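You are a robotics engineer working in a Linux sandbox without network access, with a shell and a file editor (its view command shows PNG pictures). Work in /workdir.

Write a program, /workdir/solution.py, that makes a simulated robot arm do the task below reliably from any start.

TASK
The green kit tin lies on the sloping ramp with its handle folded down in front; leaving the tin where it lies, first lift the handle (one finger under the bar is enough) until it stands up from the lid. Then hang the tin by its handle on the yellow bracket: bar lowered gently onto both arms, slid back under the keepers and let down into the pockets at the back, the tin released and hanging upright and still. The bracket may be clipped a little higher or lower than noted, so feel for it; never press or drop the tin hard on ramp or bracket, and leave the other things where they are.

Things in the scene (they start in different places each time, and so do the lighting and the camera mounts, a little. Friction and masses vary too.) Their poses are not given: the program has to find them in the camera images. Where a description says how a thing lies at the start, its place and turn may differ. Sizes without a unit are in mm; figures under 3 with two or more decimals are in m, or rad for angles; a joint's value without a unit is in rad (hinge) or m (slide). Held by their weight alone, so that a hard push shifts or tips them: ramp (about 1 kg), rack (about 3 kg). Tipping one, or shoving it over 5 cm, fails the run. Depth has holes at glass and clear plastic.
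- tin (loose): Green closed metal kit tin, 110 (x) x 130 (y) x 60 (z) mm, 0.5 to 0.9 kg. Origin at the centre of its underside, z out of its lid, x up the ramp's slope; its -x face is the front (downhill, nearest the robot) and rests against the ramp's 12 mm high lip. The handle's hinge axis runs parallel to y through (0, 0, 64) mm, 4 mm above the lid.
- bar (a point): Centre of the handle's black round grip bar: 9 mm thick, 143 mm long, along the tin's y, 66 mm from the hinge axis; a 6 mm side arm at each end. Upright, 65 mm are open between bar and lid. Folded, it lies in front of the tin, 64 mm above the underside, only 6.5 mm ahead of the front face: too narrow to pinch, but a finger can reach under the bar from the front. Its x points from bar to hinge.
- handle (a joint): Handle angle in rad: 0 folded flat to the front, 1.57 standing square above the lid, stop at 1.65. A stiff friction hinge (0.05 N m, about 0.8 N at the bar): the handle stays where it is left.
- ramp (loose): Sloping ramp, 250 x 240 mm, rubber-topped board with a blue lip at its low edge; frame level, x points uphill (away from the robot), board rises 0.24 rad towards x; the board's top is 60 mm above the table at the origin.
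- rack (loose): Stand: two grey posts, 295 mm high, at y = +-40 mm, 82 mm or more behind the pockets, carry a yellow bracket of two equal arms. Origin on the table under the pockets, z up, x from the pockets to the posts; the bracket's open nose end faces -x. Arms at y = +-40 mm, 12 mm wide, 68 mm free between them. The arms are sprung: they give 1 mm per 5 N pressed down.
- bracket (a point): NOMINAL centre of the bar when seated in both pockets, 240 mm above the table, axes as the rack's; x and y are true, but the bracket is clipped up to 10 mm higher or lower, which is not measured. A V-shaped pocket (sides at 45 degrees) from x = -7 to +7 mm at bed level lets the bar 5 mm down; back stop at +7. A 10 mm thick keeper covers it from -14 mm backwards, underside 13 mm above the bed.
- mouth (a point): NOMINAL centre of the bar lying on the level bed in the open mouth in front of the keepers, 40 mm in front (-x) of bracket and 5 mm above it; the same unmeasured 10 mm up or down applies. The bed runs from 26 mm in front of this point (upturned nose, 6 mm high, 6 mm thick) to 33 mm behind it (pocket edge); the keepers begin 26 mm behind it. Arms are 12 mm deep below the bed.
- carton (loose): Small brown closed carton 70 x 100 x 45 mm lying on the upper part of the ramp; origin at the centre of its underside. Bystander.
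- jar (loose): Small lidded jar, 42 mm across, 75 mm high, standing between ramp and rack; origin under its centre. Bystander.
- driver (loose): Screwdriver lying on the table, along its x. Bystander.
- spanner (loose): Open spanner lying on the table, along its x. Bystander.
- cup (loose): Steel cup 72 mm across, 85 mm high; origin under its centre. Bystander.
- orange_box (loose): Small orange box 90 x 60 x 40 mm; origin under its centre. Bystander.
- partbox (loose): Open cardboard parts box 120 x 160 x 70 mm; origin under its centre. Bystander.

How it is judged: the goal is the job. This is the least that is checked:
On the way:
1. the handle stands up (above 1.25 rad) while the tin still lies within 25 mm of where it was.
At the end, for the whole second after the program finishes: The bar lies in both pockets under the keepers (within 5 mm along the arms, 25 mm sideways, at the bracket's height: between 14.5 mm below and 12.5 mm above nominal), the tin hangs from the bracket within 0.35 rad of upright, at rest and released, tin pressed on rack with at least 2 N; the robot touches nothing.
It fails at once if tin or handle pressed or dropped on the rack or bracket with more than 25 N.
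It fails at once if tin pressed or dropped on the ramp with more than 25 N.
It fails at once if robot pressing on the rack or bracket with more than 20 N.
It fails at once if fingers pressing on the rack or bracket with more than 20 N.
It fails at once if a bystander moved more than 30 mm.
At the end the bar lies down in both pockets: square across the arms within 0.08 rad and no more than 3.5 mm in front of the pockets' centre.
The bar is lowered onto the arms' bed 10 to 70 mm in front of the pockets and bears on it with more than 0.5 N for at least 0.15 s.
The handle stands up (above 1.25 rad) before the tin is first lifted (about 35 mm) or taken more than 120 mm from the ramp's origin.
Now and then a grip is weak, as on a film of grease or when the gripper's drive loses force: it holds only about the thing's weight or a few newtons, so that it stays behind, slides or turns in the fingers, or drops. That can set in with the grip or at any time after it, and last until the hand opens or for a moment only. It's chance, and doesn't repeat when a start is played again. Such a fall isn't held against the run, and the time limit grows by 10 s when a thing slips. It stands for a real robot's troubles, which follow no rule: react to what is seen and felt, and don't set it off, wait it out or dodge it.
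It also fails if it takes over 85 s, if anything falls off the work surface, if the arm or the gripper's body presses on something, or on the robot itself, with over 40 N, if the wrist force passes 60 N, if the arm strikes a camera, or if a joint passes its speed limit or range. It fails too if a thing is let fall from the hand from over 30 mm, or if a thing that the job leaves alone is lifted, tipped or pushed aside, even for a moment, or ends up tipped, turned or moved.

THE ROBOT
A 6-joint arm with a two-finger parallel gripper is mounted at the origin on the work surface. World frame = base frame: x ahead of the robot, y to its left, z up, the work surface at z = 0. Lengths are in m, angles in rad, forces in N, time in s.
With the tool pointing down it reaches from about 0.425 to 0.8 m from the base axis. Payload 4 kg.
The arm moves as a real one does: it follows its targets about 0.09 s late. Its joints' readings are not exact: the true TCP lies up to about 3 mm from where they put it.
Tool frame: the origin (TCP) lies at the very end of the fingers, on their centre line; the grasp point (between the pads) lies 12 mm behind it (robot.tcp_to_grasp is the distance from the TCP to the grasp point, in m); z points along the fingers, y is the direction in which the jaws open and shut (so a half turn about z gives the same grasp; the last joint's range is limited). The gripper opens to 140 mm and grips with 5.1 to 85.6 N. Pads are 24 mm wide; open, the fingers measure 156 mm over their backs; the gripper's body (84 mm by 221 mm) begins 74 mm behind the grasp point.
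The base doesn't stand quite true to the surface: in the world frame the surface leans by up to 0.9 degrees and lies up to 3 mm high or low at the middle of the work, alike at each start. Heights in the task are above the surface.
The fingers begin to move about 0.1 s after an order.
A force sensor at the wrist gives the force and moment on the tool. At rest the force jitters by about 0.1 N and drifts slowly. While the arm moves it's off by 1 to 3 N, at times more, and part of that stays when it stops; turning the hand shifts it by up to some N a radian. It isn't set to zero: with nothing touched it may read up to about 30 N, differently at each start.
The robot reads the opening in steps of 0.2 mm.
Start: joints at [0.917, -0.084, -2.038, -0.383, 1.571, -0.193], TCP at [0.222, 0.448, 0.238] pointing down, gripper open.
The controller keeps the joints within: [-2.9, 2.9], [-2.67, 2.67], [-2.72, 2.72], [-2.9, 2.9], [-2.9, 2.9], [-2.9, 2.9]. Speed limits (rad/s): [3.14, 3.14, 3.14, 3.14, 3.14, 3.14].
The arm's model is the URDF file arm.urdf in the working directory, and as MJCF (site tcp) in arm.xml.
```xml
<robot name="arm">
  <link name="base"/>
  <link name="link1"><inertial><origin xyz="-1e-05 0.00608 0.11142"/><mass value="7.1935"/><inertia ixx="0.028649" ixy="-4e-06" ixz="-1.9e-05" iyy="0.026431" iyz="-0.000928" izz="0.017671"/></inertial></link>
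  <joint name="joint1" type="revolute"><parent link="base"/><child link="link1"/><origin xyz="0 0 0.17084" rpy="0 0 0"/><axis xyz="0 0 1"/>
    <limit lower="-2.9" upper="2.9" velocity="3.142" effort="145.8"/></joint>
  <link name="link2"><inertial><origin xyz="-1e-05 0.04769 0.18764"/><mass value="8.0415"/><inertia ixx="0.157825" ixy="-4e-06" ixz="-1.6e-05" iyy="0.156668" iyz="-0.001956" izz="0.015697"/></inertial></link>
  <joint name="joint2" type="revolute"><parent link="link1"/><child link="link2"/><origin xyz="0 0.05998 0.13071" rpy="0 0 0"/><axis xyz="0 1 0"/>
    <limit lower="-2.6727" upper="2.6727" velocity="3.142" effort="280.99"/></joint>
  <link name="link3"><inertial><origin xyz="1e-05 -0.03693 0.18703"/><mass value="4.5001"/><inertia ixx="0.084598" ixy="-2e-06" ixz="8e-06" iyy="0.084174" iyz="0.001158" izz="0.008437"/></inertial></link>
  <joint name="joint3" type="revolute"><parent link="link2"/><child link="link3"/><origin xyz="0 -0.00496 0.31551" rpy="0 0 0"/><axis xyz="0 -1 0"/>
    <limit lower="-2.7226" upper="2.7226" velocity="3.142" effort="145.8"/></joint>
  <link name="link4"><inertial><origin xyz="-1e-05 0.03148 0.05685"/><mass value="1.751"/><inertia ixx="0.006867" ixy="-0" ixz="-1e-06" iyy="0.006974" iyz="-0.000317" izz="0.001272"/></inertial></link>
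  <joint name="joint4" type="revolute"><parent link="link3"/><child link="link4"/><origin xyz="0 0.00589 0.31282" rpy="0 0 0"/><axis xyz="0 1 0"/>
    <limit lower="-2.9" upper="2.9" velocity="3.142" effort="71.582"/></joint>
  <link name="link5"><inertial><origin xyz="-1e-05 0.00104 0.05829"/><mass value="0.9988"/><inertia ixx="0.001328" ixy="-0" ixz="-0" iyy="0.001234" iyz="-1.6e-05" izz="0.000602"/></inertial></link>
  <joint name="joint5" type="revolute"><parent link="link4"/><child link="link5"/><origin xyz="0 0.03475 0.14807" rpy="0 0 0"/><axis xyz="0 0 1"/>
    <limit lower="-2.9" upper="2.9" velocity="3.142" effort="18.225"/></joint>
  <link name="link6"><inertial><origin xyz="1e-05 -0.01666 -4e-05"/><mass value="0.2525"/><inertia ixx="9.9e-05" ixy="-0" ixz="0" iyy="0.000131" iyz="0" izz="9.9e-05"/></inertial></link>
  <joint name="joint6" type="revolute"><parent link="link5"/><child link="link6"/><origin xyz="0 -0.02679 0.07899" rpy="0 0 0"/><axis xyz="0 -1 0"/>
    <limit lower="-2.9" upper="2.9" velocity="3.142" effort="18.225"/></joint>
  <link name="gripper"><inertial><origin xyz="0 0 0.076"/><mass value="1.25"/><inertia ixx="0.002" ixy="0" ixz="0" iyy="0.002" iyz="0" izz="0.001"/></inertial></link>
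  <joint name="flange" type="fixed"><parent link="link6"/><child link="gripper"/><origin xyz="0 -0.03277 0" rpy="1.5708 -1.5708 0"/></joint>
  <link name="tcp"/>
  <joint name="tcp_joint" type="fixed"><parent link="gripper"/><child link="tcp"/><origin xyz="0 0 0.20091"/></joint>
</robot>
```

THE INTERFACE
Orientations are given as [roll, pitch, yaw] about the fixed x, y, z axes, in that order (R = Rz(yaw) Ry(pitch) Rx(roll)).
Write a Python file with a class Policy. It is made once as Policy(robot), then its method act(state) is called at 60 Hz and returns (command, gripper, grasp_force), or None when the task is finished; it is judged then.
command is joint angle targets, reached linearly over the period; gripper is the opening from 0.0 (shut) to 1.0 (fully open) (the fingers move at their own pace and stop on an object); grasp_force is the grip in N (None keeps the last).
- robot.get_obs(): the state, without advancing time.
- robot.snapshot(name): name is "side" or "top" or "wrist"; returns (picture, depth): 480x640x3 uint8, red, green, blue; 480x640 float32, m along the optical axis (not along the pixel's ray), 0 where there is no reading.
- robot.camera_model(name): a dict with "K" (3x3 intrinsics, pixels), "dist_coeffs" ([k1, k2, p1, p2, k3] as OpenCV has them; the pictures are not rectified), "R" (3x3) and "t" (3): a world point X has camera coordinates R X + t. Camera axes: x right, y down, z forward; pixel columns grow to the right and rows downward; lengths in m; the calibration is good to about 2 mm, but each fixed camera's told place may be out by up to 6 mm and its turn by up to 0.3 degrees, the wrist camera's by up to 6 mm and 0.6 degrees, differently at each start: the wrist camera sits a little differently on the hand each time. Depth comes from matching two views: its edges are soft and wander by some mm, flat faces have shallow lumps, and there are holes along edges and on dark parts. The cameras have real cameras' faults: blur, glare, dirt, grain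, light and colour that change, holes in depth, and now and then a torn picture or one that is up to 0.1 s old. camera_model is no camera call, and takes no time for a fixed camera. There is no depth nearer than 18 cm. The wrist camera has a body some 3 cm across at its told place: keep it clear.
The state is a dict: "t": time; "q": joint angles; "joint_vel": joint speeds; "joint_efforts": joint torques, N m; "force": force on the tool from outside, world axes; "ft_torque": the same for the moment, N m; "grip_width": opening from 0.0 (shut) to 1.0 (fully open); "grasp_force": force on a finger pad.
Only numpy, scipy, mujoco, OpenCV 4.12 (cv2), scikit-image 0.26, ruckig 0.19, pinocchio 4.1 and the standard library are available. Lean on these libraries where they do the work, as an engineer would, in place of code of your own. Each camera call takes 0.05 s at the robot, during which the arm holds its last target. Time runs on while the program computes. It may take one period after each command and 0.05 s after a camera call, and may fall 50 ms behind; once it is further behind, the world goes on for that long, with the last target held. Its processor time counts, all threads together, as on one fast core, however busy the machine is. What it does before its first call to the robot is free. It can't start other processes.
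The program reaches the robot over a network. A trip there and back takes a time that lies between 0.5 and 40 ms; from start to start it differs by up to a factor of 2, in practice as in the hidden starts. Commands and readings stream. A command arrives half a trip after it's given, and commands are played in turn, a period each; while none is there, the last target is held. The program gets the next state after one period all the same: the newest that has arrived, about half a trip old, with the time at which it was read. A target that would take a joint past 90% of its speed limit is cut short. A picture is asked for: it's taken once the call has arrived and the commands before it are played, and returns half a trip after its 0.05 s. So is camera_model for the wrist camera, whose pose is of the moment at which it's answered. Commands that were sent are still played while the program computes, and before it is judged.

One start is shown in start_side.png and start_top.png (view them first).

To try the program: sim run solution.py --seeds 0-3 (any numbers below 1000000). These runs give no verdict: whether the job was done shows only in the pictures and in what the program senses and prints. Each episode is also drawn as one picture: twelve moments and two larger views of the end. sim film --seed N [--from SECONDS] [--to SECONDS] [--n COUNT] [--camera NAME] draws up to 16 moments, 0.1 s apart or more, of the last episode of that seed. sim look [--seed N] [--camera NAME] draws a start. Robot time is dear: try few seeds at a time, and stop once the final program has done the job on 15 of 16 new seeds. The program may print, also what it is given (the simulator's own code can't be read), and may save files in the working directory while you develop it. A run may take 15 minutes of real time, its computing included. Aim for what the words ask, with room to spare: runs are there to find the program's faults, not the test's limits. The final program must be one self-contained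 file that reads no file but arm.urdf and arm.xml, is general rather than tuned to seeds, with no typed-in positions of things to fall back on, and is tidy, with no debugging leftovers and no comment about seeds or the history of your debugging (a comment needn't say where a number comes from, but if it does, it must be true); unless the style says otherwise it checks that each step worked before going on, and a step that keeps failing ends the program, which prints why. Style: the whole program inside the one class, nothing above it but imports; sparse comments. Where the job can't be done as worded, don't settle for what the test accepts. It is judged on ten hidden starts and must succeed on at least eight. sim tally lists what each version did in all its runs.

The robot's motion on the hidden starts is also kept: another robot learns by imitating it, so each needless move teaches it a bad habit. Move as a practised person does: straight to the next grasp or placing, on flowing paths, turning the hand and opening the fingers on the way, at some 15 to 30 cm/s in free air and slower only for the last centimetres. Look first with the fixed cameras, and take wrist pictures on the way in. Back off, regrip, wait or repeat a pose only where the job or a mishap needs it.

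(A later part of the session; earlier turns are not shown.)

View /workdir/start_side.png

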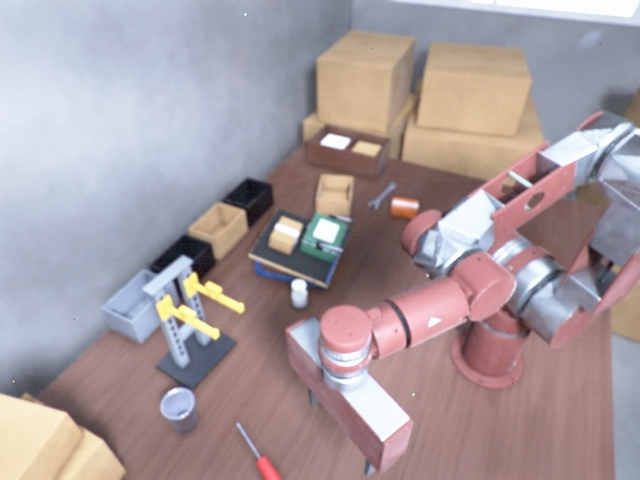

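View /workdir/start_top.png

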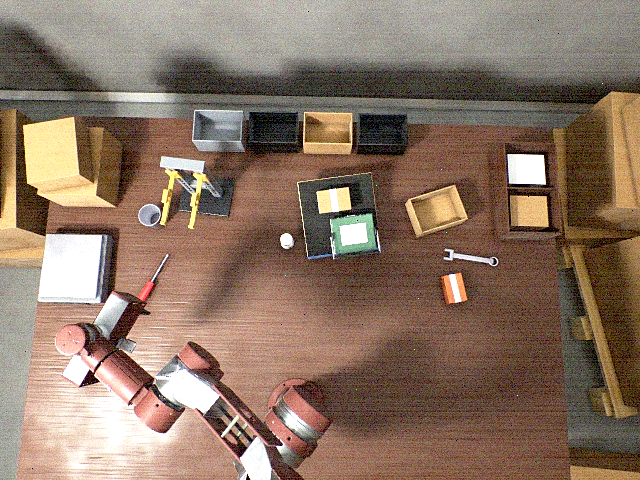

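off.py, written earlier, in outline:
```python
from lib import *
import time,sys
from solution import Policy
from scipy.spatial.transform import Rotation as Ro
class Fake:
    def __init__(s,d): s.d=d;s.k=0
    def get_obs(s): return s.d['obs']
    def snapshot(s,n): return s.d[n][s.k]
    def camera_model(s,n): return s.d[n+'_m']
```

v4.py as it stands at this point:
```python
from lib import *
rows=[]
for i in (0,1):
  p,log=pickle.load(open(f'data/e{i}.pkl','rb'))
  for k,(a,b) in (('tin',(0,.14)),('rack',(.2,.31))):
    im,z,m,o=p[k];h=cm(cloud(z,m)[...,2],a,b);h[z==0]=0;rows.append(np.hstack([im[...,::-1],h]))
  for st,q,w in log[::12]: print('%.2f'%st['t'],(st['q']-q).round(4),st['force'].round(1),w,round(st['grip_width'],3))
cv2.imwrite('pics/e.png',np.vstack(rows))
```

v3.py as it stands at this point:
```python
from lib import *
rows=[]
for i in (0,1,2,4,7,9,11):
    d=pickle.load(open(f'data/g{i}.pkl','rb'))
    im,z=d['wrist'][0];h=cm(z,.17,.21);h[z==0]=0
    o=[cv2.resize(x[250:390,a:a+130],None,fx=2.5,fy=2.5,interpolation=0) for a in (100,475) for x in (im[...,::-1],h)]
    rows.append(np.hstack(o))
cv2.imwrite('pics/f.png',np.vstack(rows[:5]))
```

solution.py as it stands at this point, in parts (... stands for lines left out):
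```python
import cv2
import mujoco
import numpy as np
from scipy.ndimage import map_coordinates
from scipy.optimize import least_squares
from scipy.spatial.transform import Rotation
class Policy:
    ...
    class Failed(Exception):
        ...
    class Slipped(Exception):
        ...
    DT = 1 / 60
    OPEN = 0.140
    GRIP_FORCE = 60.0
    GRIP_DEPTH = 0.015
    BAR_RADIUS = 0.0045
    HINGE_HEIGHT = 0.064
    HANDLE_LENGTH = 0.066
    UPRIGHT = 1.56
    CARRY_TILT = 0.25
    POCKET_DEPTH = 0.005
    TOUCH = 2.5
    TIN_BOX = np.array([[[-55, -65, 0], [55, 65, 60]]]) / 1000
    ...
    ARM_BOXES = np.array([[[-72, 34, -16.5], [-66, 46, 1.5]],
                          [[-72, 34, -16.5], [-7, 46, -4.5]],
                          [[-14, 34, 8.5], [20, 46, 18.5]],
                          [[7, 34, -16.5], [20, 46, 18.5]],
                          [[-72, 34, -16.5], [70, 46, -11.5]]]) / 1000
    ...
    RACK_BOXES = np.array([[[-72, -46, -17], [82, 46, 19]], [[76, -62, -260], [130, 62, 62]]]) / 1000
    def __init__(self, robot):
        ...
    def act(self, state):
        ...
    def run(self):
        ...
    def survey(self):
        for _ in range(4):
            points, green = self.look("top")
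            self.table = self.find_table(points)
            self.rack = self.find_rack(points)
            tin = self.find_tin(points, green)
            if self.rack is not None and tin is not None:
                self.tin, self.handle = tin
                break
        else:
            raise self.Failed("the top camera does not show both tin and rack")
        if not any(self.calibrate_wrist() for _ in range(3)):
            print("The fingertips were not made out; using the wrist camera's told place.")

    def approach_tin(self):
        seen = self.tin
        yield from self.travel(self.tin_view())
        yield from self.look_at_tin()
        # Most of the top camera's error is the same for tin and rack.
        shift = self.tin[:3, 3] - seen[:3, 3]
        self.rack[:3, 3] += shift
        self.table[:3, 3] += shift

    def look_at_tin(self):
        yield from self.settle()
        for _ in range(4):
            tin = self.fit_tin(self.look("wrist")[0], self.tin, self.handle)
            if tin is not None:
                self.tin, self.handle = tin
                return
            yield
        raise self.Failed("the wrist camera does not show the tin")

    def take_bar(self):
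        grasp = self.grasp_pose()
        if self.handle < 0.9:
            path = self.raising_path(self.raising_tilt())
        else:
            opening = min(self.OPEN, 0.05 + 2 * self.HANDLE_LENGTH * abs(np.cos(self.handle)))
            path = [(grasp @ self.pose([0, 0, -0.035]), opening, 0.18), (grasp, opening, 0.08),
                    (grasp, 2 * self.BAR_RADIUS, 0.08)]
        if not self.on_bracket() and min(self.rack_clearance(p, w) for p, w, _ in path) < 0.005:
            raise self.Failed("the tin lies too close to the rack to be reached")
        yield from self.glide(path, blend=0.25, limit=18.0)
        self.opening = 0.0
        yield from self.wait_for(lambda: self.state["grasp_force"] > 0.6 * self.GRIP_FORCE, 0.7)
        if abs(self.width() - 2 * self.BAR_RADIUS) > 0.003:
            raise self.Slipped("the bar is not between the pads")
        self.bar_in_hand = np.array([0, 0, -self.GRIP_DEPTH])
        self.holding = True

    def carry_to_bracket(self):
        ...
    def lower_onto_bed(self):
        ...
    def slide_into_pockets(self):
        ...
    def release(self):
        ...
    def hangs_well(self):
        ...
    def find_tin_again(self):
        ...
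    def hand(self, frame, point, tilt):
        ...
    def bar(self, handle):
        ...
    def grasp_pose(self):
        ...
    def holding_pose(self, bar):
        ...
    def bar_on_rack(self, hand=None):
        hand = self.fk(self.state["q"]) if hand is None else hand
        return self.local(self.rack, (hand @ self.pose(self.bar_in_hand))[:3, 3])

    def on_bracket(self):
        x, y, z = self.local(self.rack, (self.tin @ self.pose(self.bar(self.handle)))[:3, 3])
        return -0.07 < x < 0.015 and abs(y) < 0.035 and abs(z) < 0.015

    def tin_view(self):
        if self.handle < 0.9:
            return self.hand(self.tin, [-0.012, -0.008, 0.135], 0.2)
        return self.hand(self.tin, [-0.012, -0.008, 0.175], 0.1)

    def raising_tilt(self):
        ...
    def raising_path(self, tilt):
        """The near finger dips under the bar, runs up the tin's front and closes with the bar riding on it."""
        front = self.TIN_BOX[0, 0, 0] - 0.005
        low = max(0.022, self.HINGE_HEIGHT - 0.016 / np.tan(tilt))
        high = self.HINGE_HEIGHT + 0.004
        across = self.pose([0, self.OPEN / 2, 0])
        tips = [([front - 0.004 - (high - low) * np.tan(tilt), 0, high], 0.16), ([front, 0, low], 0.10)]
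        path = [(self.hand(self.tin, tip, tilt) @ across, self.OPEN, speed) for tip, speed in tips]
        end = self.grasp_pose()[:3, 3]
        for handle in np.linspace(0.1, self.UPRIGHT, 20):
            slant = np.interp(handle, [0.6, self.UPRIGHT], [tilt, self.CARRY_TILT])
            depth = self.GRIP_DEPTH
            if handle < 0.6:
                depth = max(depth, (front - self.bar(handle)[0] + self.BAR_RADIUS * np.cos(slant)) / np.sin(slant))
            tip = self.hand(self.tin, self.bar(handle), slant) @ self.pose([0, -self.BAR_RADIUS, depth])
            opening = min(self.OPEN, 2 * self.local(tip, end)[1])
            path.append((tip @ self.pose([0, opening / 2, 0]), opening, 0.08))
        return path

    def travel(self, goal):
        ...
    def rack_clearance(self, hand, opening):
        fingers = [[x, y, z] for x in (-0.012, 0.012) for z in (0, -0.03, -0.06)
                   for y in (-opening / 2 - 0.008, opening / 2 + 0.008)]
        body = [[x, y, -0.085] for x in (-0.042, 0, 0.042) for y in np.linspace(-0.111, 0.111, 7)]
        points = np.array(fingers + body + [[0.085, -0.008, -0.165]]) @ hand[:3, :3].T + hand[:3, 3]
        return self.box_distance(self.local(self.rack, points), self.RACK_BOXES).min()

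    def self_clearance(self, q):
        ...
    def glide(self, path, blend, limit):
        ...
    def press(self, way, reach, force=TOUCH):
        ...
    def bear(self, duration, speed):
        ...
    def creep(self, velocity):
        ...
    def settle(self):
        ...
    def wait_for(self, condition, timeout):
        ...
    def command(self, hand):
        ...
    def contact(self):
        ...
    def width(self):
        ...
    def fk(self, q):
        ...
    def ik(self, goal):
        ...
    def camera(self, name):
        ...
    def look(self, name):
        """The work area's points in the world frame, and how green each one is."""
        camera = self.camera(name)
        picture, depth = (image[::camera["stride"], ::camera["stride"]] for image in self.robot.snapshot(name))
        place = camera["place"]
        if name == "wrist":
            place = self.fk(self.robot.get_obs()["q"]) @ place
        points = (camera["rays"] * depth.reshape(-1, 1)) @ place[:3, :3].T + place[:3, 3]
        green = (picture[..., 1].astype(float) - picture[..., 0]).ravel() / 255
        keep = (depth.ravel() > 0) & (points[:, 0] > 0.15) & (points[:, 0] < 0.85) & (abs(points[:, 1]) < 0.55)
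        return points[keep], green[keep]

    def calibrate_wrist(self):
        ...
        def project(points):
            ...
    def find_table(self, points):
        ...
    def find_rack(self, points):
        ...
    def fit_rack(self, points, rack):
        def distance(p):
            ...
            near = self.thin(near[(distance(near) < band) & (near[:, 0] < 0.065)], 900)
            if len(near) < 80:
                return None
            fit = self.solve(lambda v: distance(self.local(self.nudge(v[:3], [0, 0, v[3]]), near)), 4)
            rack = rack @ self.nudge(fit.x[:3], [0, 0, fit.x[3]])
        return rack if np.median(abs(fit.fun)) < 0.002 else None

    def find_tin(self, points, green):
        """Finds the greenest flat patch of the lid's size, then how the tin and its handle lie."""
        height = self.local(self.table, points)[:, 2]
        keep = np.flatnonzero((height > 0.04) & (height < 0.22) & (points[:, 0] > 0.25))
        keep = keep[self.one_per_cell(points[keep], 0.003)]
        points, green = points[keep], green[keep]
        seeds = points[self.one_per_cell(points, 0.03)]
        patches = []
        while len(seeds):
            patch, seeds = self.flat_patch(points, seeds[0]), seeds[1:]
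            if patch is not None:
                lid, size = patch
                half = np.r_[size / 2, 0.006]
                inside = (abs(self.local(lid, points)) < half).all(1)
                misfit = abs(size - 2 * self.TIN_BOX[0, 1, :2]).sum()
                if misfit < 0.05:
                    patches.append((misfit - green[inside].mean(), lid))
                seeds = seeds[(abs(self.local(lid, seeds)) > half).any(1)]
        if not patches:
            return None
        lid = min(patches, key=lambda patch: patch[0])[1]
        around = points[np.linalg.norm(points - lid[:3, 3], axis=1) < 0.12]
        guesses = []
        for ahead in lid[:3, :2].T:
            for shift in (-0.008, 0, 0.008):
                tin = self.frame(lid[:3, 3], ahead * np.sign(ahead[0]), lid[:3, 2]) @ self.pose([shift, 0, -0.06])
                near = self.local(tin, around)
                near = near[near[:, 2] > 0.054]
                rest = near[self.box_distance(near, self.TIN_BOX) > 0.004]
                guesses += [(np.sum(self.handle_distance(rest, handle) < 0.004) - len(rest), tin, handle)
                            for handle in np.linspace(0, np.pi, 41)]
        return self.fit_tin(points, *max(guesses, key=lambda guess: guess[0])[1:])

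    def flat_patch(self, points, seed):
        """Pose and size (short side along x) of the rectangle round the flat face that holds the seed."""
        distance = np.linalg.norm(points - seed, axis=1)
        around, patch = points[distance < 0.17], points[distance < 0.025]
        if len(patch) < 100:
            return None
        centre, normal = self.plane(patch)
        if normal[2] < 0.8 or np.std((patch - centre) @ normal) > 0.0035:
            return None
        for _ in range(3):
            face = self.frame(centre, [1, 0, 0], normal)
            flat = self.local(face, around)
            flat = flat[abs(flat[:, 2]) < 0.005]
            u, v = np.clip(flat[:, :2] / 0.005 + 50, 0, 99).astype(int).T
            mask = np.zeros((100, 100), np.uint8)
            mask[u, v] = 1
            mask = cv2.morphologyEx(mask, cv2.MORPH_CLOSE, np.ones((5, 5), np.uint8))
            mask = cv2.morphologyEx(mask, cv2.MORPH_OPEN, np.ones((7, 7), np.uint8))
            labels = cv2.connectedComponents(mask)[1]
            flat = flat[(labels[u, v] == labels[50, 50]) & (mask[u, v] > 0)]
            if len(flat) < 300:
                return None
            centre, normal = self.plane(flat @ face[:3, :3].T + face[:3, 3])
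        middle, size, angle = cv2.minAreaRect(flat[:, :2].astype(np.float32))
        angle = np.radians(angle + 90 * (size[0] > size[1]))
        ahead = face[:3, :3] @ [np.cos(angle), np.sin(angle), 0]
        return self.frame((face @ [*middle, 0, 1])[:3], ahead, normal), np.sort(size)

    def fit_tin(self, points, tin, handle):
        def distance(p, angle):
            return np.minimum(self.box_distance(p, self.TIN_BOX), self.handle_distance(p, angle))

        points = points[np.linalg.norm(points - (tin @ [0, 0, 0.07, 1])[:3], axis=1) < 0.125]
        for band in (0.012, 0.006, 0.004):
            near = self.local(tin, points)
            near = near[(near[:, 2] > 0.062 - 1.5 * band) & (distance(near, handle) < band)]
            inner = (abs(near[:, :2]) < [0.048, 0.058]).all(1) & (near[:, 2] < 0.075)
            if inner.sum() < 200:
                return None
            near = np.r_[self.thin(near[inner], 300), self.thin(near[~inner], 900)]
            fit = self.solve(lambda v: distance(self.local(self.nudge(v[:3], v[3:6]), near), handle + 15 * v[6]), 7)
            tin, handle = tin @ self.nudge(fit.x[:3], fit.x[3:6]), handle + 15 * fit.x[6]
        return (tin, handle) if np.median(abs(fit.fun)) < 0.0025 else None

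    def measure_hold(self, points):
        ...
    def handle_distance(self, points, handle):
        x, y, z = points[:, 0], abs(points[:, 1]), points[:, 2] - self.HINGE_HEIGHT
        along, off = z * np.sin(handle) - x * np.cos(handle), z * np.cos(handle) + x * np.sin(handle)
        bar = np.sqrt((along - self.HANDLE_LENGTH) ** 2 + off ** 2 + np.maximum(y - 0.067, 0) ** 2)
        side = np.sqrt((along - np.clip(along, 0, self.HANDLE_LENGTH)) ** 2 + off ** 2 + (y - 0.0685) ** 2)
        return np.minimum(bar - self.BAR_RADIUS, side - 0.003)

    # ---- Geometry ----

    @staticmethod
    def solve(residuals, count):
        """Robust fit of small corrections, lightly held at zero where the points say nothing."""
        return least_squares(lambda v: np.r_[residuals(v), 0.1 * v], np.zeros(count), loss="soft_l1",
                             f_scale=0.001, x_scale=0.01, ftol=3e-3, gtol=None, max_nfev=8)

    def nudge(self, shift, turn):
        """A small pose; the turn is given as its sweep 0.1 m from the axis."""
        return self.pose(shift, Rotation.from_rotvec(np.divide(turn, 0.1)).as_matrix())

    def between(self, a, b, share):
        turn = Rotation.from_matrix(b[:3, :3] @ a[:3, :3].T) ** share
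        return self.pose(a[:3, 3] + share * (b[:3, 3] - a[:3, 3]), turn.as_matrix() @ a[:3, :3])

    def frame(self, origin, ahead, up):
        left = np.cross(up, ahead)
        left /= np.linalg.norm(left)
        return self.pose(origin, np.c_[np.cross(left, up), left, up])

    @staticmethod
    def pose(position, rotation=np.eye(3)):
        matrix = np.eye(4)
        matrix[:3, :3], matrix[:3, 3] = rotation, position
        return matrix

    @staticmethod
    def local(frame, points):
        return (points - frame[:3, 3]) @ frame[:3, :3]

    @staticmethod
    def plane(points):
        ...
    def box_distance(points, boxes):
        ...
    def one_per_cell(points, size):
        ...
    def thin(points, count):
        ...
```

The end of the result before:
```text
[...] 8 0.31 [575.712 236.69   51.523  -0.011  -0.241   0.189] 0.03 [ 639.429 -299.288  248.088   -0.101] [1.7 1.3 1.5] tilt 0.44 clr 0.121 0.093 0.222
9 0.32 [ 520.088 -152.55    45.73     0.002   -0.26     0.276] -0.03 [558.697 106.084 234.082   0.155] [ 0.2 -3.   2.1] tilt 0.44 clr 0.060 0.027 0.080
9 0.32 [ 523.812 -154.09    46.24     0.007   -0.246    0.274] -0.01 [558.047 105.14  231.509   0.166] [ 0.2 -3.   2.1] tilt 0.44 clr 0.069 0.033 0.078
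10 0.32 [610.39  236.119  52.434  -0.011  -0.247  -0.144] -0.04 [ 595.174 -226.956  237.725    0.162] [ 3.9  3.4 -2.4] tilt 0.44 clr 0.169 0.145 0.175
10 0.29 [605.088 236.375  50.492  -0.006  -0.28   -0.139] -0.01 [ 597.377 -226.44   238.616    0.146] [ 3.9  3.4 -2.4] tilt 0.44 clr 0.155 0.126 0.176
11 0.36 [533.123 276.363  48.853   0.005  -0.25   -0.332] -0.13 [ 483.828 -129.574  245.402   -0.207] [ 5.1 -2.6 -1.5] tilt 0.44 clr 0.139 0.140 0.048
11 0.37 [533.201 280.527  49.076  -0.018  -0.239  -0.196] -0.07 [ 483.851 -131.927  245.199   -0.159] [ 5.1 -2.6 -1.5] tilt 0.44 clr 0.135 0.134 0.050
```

```bash
cd /workdir; cat > ed2.py <<'E'
exec(open('ed1.py').read().split("rep('''")[0])
rep("tin = self.find_tin(points, green)\n","tin = self.find_tin(points, green, [0.0])\n")
rep("def find_tin(self, points, green):","def find_tin(self, points, green, handles):")
rep("for handle in np.linspace(0, np.pi, 41)]","for handle in handles]")
open('solution.py','w').write(s)
E
python ed2.py; cat > off2.py <<'E'
from off import *
rng=np.random.default_rng(0)
for i in(0,1):
    pics,_=pickle.load(open(f'data/e{i}.pkl','rb'))
    class F:
        k='w0'
        def get_obs(s): return pics[s.k][3]
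        def snapshot(s,n): return pics['top' if n=='top' else s.k][:2]
        def camera_model(s,n): return pics['top' if n=='top' else s.k][2]
    f=F();p=Policy(f);p.survey();print('top',show(p.tin),show(p.rack))
    f.k='tin';P,g=p.look('wrist')
    t=time.time();o=p.find_tin(P,g,[0]);print('find',time.time()-t,show(o[0]),o[1])
    for j in range(8):
        T=p.tin@p.nudge(rng.uniform(-.01,.01,3),rng.uniform(-1,1,3)*[.003,.003,.013]);t=time.time();o=p.fit_tin(P,T,0);print('%.3f'%(time.time()-t),o and (show(o[0]),round(o[1],3)))
    L=p.local(o[0],P);cv2.imwrite(f'pics/t{i}.png',np.vstack([plot(L[L[:,2]>.05],0,0,1,(-.08,.07),(-.08,.08),4000),plot(L[abs(L[:,1])<.05],0,0,2,(-.08,.07),(-.01,.08),4000)]))
    if i==0:
      f.k='rack';P,g=p.look('wrist')
      for j in range(8):
        T=p.rack@p.nudge(rng.uniform(-.012,.012,3),rng.uniform(-1,1,3)*[.0,.0,.008]);t=time.time();o=p.fit_rack(P,T);print('%.3f'%(time.time()-t),show(o))
cv2.imwrite('pics/t.png',np.hstack([cv2.imread(f'pics/t{i}.png') for i in(0,1)]))
E
OMP_NUM_THREADS=1 python off2.py
```

View /workdir/pics/t.png

```text
top [572.463 349.757  53.901  -0.012  -0.266  -0.103] [ 544.159 -250.922  250.475    0.007   -0.009    0.135]
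find 0.11782169342041016 [567.928 348.073  51.23    0.006  -0.24   -0.148] 0.21421565657645425
0.067 (array([571.385, 348.663,  52.178,  -0.02 ,  -0.24 ,  -0.054]), np.float64(-0.058))
0.047 (array([568.019, 348.714,  51.306,   0.002,  -0.239,  -0.146]), np.float64(0.212))
0.049 (array([568.05 , 348.345,  51.316,   0.003,  -0.24 ,  -0.148]), np.float64(0.213))
0.050 (array([567.888, 348.155,  51.306,   0.003,  -0.239,  -0.147]), np.float64(0.32))
0.042 (array([568.085, 348.547,  51.296,   0.004,  -0.24 ,  -0.146]), np.float64(0.213))
0.042 (array([575.019, 347.001,  53.091,   0.005,  -0.238,  -0.151]), np.float64(-0.058))
0.046 (array([568.051, 348.724,  51.287,   0.003,  -0.239,  -0.145]), np.float64(0.213))
0.046 (array([568.032, 348.84 ,  51.303,   0.002,  -0.24 ,  -0.145]), np.float64(0.214))
0.055 [ 540.676 -249.898  250.56     0.007   -0.008    0.115]
0.040 [ 540.676 -249.898  250.56     0.007   -0.008    0.115]
0.045 [ 540.676 -249.898  250.56     0.007   -0.008    0.115]
0.047 [ 540.676 -249.898  250.56     0.007   -0.008    0.115]
0.039 [ 540.676 -249.898  250.56     0.007   -0.008    0.115]
0.049 [ 540.676 -249.898  250.56     0.007   -0.008    0.115]
0.044 [ 540.676 -249.898  250.56     0.007   -0.008    0.115]
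0.058 [ 540.679 -249.897  250.56     0.007   -0.008    0.115]
top [ 565.554 -151.685   42.181    0.035   -0.267    0.137] [547.239 340.816 239.525   0.013  -0.006  -0.057]
find 0.13278532028198242 [ 567.58  -162.136   48.389   -0.006   -0.249    0.194] 0.22003532792145442
0.043 (array([ 567.453, -161.178,   48.437,   -0.005,   -0.25 ,    0.192]), np.float64(0.121))
0.063 (array([ 566.713, -161.606,   48.227,   -0.012,   -0.251,    0.215]), np.float64(0.237))
0.052 (array([ 567.379, -161.152,   48.478,   -0.005,   -0.25 ,    0.192]), np.float64(0.12))
0.044 (array([ 567.4  , -161.116,   48.413,   -0.005,   -0.251,    0.193]), np.float64(0.122))
0.045 (array([ 567.448, -161.193,   48.443,   -0.005,   -0.25 ,    0.192]), np.float64(0.122))
0.062 (array([ 576.989, -160.629,   50.947,    0.007,   -0.248,    0.16 ]), np.float64(-0.029))
0.067 (array([ 568.267, -162.477,   48.544,   -0.002,   -0.251,    0.183]), np.float64(0.05))
0.069 (array([ 572.205, -161.665,   49.683,    0.022,   -0.249,    0.095]), np.float64(-0.037))
```

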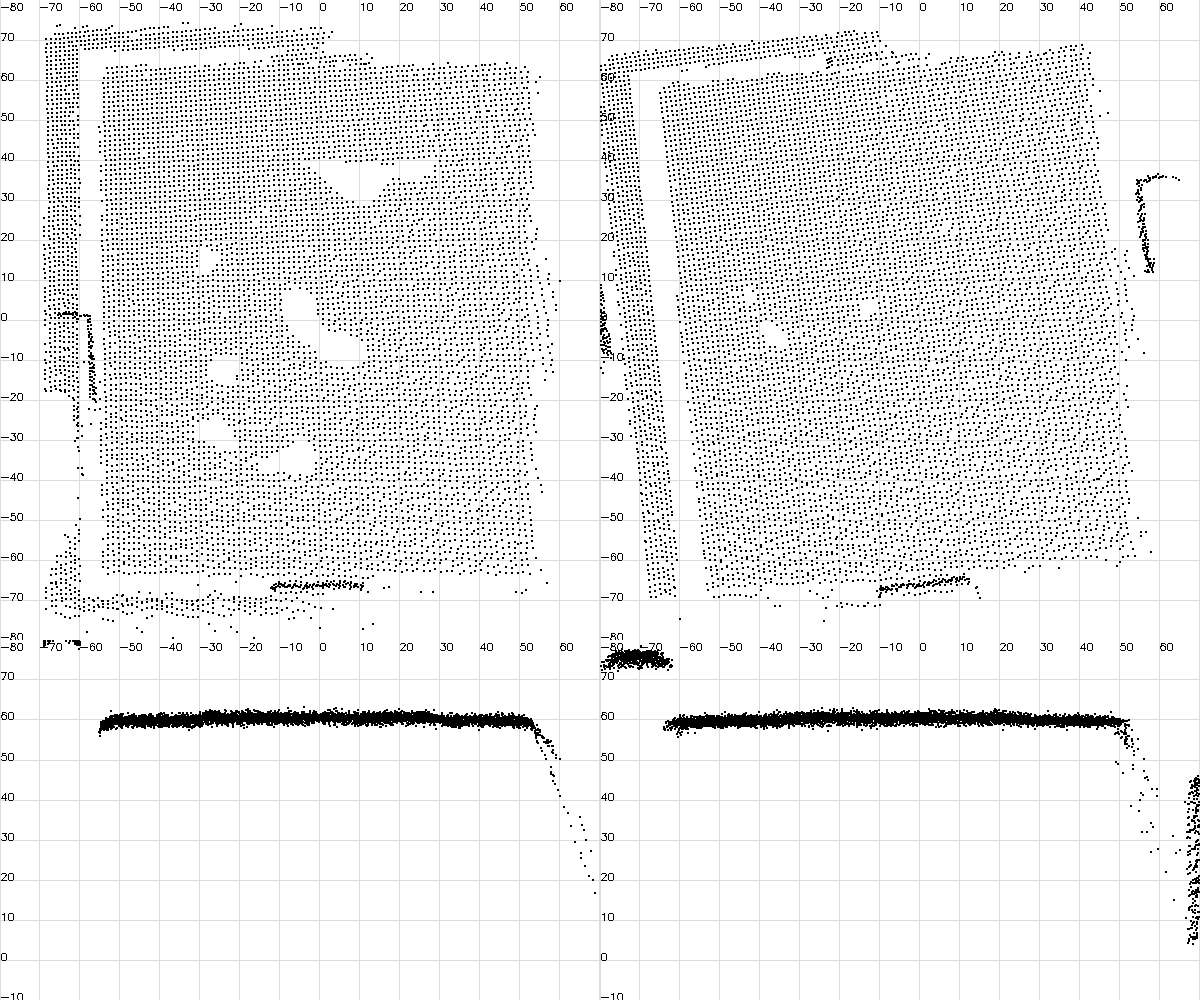

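```bash
cd /workdir; sed -i 's/o=p.fit_tin(P,T,0);print/o2=p.fit_tin(P,T,0);0 and print/; s/plot(L\[abs(L\[:,1\])<.05\],0,0,2,(-.08,.07),(-.01,.08),4000)/plot(L[abs(L[:,1])<.08],0,0,2,(-.08,.07),(-.01,.11),4000)/' off2.py; OMP_NUM_THREADS=1 python off2.py >/dev/null; python -c "
import pickle,cv2,numpy as np
o=[]
for i in (0,3,4,7,8,10):
    d=pickle.load(open(f'data/g{i}.pkl','rb'));m=d['side_m']
    c={0:(.572,.35),3:(.528,-.25),4:(.56,.32),7:(.471,.218),8:(.58,.237),10:(.61,.236)}[i]
    u=cv2.projectPoints(np.array([[c[0]-.03,c[1],.09]]),cv2.Rodrigues(m['R'])[0],m['t'],m['K'],m['dist_coeffs'])[0].ravel().astype(int)
    o.append(cv2.resize(d['side'][0][0][u[1]-50:u[1]+50,u[0]-50:u[0]+50,::-1],None,fx=4,fy=4,interpolation=cv2.INTER_CUBIC))
cv2.imwrite('pics/s.png',np.vstack([np.hstack(o[:3]),np.hstack(o[3:])]))"
```

View /workdir/pics/t.png

View /workdir/pics/s.png

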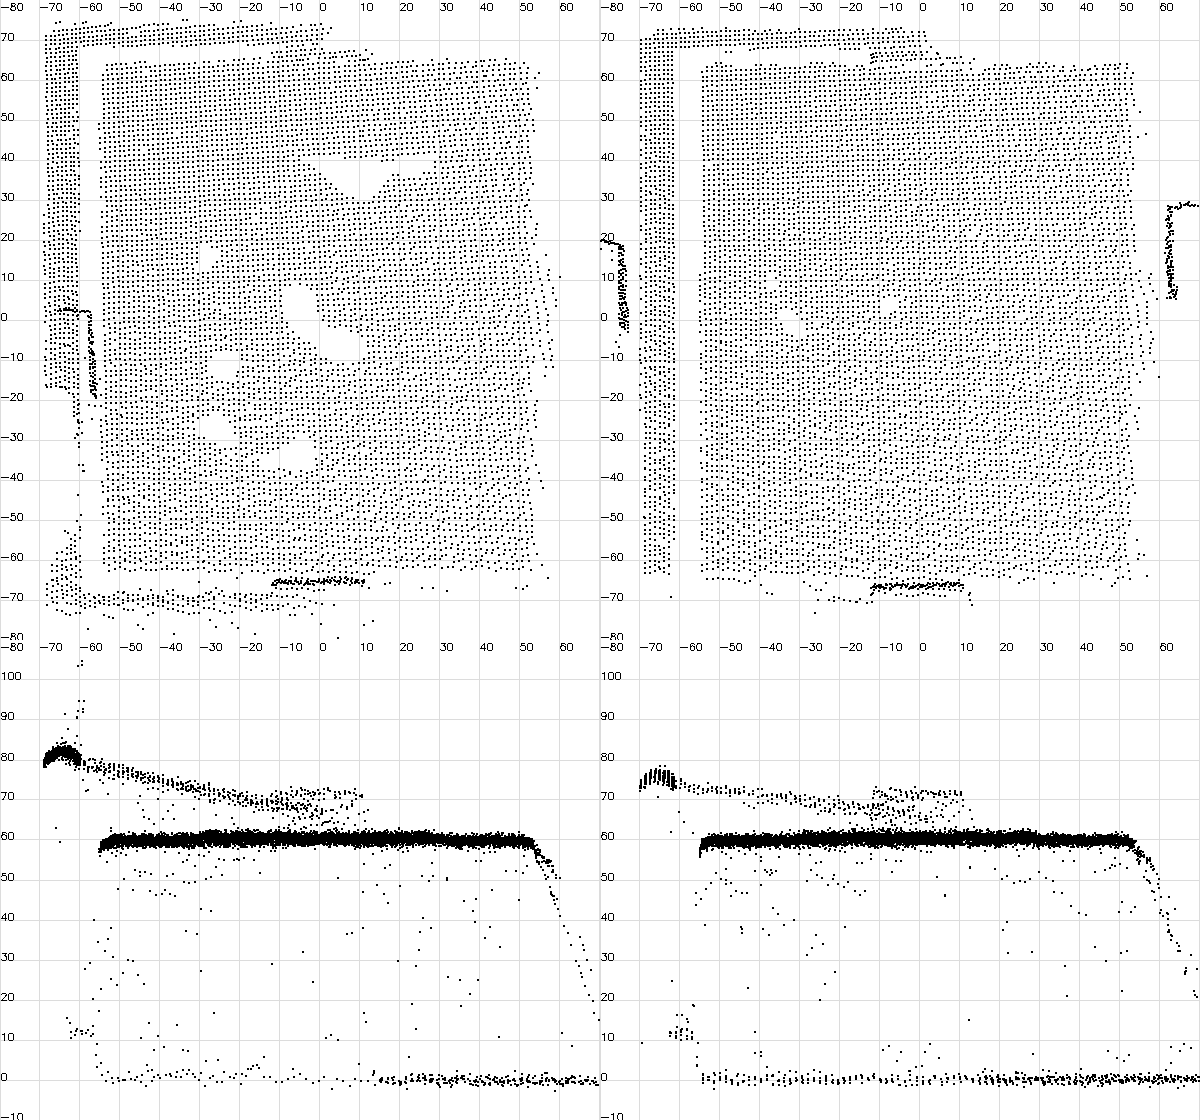

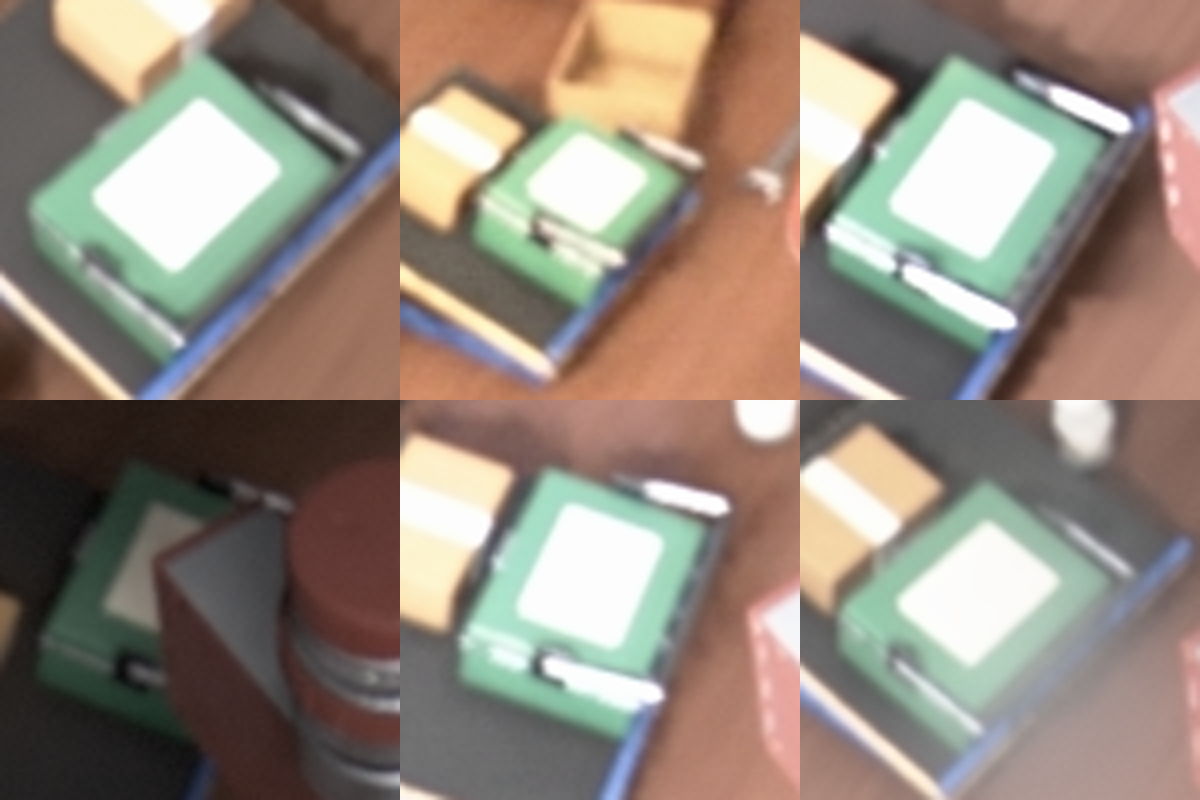

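```bash
cd /workdir; cat > ed3.py <<'E'
exec(open('ed1.py').read().split("rep('''")[0])
block('    def look_at_tin','    def take_bar','''    def look_at_tin(self, handles):
        yield from self.settle()
        for _ in range(4):
            points, green = self.look("wrist")
            near = (abs(self.local(self.tin, points) - [0, 0, 0.09]) < [0.1, 0.1, 0.05]).all(1)
            tin = self.find_tin(points[near], green[near], handles, 0.003)
            if tin is not None:
                self.tin, self.handle = tin
                return
            yield
        raise self.Failed("the wrist camera does not show the tin")

''')
rep("yield from self.look_at_tin()","yield from self.look_at_tin(np.linspace(0, 0.8, 17))")
rep("green, [0.0])","green, [0.0], 0.005)")
rep("def find_tin(self, points, green, handles):","def find_tin(self, points, green, handles, noise):")
rep("self.flat_patch(points, seeds[0])","self.flat_patch(points, seeds[0], noise)")
rep("def flat_patch(self, points, seed):","def flat_patch(self, points, seed, noise):")
rep("flat = flat[abs(flat[:, 2]) < 0.005]","flat = flat[abs(flat[:, 2]) < noise]")
rep('''            labels = cv2.connectedComponents(mask)[1]
            flat = flat[(labels[u, v] == labels[50, 50]) & (mask[u, v] > 0)]
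''','''            labels = cv2.connectedComponents(mask)[1][u, v]
            flat = flat[labels == 1 + np.bincount(labels, minlength=2)[1:].argmax()]
''')
rep('''        points, green = points[keep], green[keep]
        seeds''','''        dense, points, green = points, points[keep], green[keep]
        seeds''')
rep("return self.fit_tin(points, *max(","return self.fit_tin(dense, *max(")
rep("for band in (0.012, 0.006, 0.004):","for band in (0.008, 0.004):")
rep("near[:, 2] > 0.062 - 1.5 * band","near[:, 2] > 0.06 - band")
rep("(y - 0.0685)","(y - 0.0705)")
rep("y - 0.067, 0)","y - 0.069, 0)")
rep('''        place = camera["place"]
        if name == "wrist":
            place = self.fk(self.robot.get_obs()["q"]) @ place
        points = (camera["rays"] * depth.reshape(-1, 1)) @ place[:3, :3].T + place[:3, 3]
        green = (picture[..., 1].astype(float) - picture[..., 0]).ravel() / 255
        keep = (depth.ravel() > 0) & (points[:, 0] > 0.15) & (points[:, 0] < 0.85) & (abs(points[:, 1]) < 0.55)
''','''        points = self.placed(camera["place"], camera["rays"] * depth.reshape(-1, 1))
        keep = depth.ravel() > 0
        if name == "wrist":
            keep &= (points[:, 2] > 0.004) | (abs(points[:, 0]) > 0.016)
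            points = self.placed(self.fk(self.robot.get_obs()["q"]), points)
        keep &= (points[:, 0] > 0.15) & (points[:, 0] < 0.85) & (abs(points[:, 1]) < 0.55)
        green = (picture[..., 1].astype(float) - picture[..., 0]).ravel() / 255
''')
rep("flat @ face[:3, :3].T + face[:3, 3]","self.placed(face, flat)")
rep("(face @ [*middle, 0, 1])[:3]","self.placed(face, [*middle, 0])")
rep("(tin @ [0, 0, 0.07, 1])[:3]","self.placed(tin, [0, 0, 0.07])")
rep("np.array(fingers + body + [[0.085, -0.008, -0.165]]) @ hand[:3, :3].T + hand[:3, 3]","self.placed(hand, fingers + body + [[0.085, -0.008, -0.165]])")
rep("(hand @ self.pose(self.bar_in_hand))[:3, 3]","self.placed(hand, self.bar_in_hand)")
rep("(self.tin @ self.pose(self.bar(self.handle)))[:3, 3]","self.placed(self.tin, self.bar(self.handle))")
rep('''    @staticmethod
    def local(''','''    @staticmethod
    def placed(frame, points):
        return np.asarray(points) @ frame[:3, :3].T + frame[:3, 3]

    @staticmethod
    def local(''')
rep('''        low = max(0.022, self.HINGE_HEIGHT - 0.016 / np.tan(tilt))
        high = self.HINGE_HEIGHT + 0.004
''','''        x, _, z = self.bar(max(self.handle, 0.0))
        low = np.clip(z - (front - x + 0.011) / np.tan(tilt), 0.022, z - 0.012)
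        high = z + 0.004
''')
rep("for handle in np.linspace(0.1, self.UPRIGHT, 20):","for handle in np.linspace(max(self.handle, 0.0) + 0.1, self.UPRIGHT, 20):")
rep("if self.handle < 0.9:\n            path = self.rais","if self.handle < 0.7:\n            path = self.rais")
rep("if self.handle < 0.9:\n            return","if self.handle < 0.7:\n            return")
open('solution.py','w').write(s)
E
python ed3.py; cat > off2.py <<'E'
from off import *
rng=np.random.default_rng(0)
for i in(0,1):
    pics,_=pickle.load(open(f'data/e{i}.pkl','rb'))
    class F:
        k='w0'
        def get_obs(s): return pics[s.k][3]
        def snapshot(s,n): return pics['top' if n=='top' else s.k][:2]
        def camera_model(s,n): return pics['top' if n=='top' else s.k][2]
    f=F();p=Policy(f);p.survey();print('top',show(p.tin),show(p.rack))
    f.k='tin';T0=p.tin
    for j in range(6):
        p.tin=T0@p.nudge(rng.uniform(-.01,.01,3),rng.uniform(-1,1,3)*[.003,.003,.013]);t=time.time();list(p.look_at_tin(np.linspace(0,.8,17)));print('%.3f'%(time.time()-t),show(p.tin),p.handle)
E
OMP_NUM_THREADS=1 python off2.py;  OMP_NUM_THREADS=1 python off.py | cut -c1-80; python mkdev.py; sim run dev.py --seeds 0
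```

```text
top [572.002 348.694  54.012  -0.01   -0.251  -0.103] [ 544.159 -250.922  250.475    0.007   -0.009    0.135]
0.062 [567.904 348.061  51.262   0.003  -0.24   -0.145] 0.21219955730343085
0.060 [567.904 348.061  51.262   0.003  -0.24   -0.145] 0.21219955730343085
0.060 [567.904 348.061  51.262   0.003  -0.24   -0.145] 0.21219955730343085
0.059 [567.904 348.061  51.262   0.003  -0.24   -0.145] 0.21219955730343085
0.058 [567.873 348.037  51.248   0.003  -0.24   -0.145] 0.21299116795897505
0.060 [567.904 348.061  51.262   0.003  -0.24   -0.145] 0.21219955730343085
top [ 566.018 -152.121   42.627    0.035   -0.272    0.132] [547.239 340.816 239.525   0.013  -0.006  -0.057]
0.069 [ 567.584 -162.478   48.416   -0.004   -0.25     0.192] 0.11961390384041615
0.058 [ 567.64  -162.419   48.392   -0.005   -0.249    0.194] 0.12097329982283117
0.059 [ 567.64  -162.419   48.392   -0.005   -0.249    0.194] 0.12097329982283117
0.060 [ 567.64  -162.419   48.392   -0.005   -0.249    0.194] 0.12097329982283117
0.058 [ 567.64  -162.419   48.392   -0.005   -0.249    0.194] 0.12097329982283117
0.058 [ 567.64  -162.419   48.392   -0.005   -0.249    0.194] 0.12097329982283117
0 0.36 [572.002 348.694  54.012  -0.01   -0.251  -0.103] -0.01 [ 544.159 -250.92
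0 0.36 [571.788 349.994  54.316  -0.008  -0.266  -0.147] 0.00 [ 545.182 -251.108
1 0.33 [537.175 364.953  45.478  -0.01   -0.232   0.108] -0.00 [ 601.217 -189.90
1 0.26 [537.474 368.532  45.106  -0.015  -0.248   0.098] -0.00 [ 602.928 -187.28
2 0.36 [ 566.018 -152.121   42.627    0.035   -0.272    0.132] -0.04 [547.239 34
2 0.34 [ 565.386 -151.533   42.442    0.042   -0.275    0.118] -0.06 [547.983 33
3 0.34 [ 529.039 -250.458   46.544   -0.006   -0.24    -0.036] -0.04 [647.367 16
3 0.33 [ 527.35  -253.458   45.817    0.012   -0.246   -0.154] -0.00 [648.433 16
4 0.36 [559.834 315.957  56.672   0.021  -0.243  -0.003] -0.01 [ 600.162 -216.77
4 0.37 [560.148 316.354  56.752   0.034  -0.266   0.014] -0.03 [ 601.218 -218.87
5 0.34 [ 522.982 -120.725   44.806    0.005   -0.244   -0.001] -0.02 [615.158 14
5 0.37 [ 522.467 -124.431   44.883    0.015   -0.235   -0.01 ] -0.02 [614.656 14
6 0.35 [ 569.422 -140.159   47.775    0.001   -0.252   -0.001] -0.07 [590.535 16
6 0.33 [ 564.532 -139.354   46.758   -0.003   -0.271   -0.006] -0.06 [588.159 16
7 0.38 [470.64  217.132  49.364  -0.026  -0.219   0.198] -0.07 [ 593.536 -166.61
7 0.36 [470.864 216.997  49.289  -0.03   -0.22    0.206] -0.08 [ 595.845 -165.81
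8 0.37 [578.778 236.55   51.849   0.01   -0.234   0.126] -0.01 [ 640.277 -300.20
8 0.35 [576.425 234.128  51.448  -0.011  -0.242   0.177] 0.01 [ 639.429 -299.288
9 0.37 [ 522.909 -156.741   46.295    0.027   -0.247    0.158] -0.00 [558.697 10
9 0.36 [ 523.825 -153.636   46.512    0.004   -0.239    0.273] -0.02 [558.047 10
10 0.32 [610.164 234.738  52.094  -0.012  -0.251  -0.137] -0.02 [ 595.174 -226.9
10 0.34 [604.979 236.555  50.678  -0.003  -0.272  -0.135] -0.01 [ 597.377 -226.4
11 0.35 [531.988 278.464  48.85   -0.022  -0.253  -0.24 ] -0.04 [ 483.828 -129.5
11 0.34 [539.755 277.783  51.059  -0.054  -0.233  -0.09 ] -0.05 [ 483.851 -131.9
seed 0: ran (14.56 s, 0.18 s of it while the program computed)
  peaks (forces smoothed over 0.04 s; joint_speed as a share of its limit): {'wrist_N': 8.53, 'joint_speed': 0.58}
  printed:
     rack [544.2, -250.9, 250.5, 0.007, -0.009, 0.135] moved [-0.3  0.1  0.4]
     tin ([572.0, 348.7, 54.0, -0.01, -0.251, -0.103], -0.01)
     tin ([568.2, 349.2, 51.5, 0.004, -0.24, -0.145], 0.21)
    2.17 approach_tin bar [ 59.5 594.8 -58. ] F [-0.6  0.2 -0.6] w 140.0 g 0 hold  
    4.38 take_bar bar [ 76.3 598.4 -74.9] F [-0.4  0.8 -0.5] w 8.1 g 51 hold  
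     rack [540.9, -249.9, 250.6, 0.007, -0.008, 0.113] moved [0.6 0.5 2.6]
    9.13 carry_to_bracket bar [-40.2  -0.3   6.4] F [ 0.2 -0.4 -0.1] w 7.8 g 60 hold [  0.   0. -15.] 
    10.20 lower_onto_bed bar [-39.5  -0.4  -0.1] F [-0.2 -0.   3.4] w 7.8 g 60 hold  
    12.25 slide_into_pockets bar [-0.3 -0.4 -4.9] F [1.3 0.2 2.6] w 7.8 g 60 hold  
    13.17 release bar [-16.7  -0.5  64.3] F [0. 0. 1.] w 68.2 g 0 hold  
    13.25 hangs_well bar [-17.7  -0.   62.9] F [ 0.4  0.2 -1.4] w 69.7 g 0 hold  True
    The tin hangs in the pockets.
    ID 405043
seed 0 drawn, picture: /workdir/pics/film_15_0.png
1 run
```

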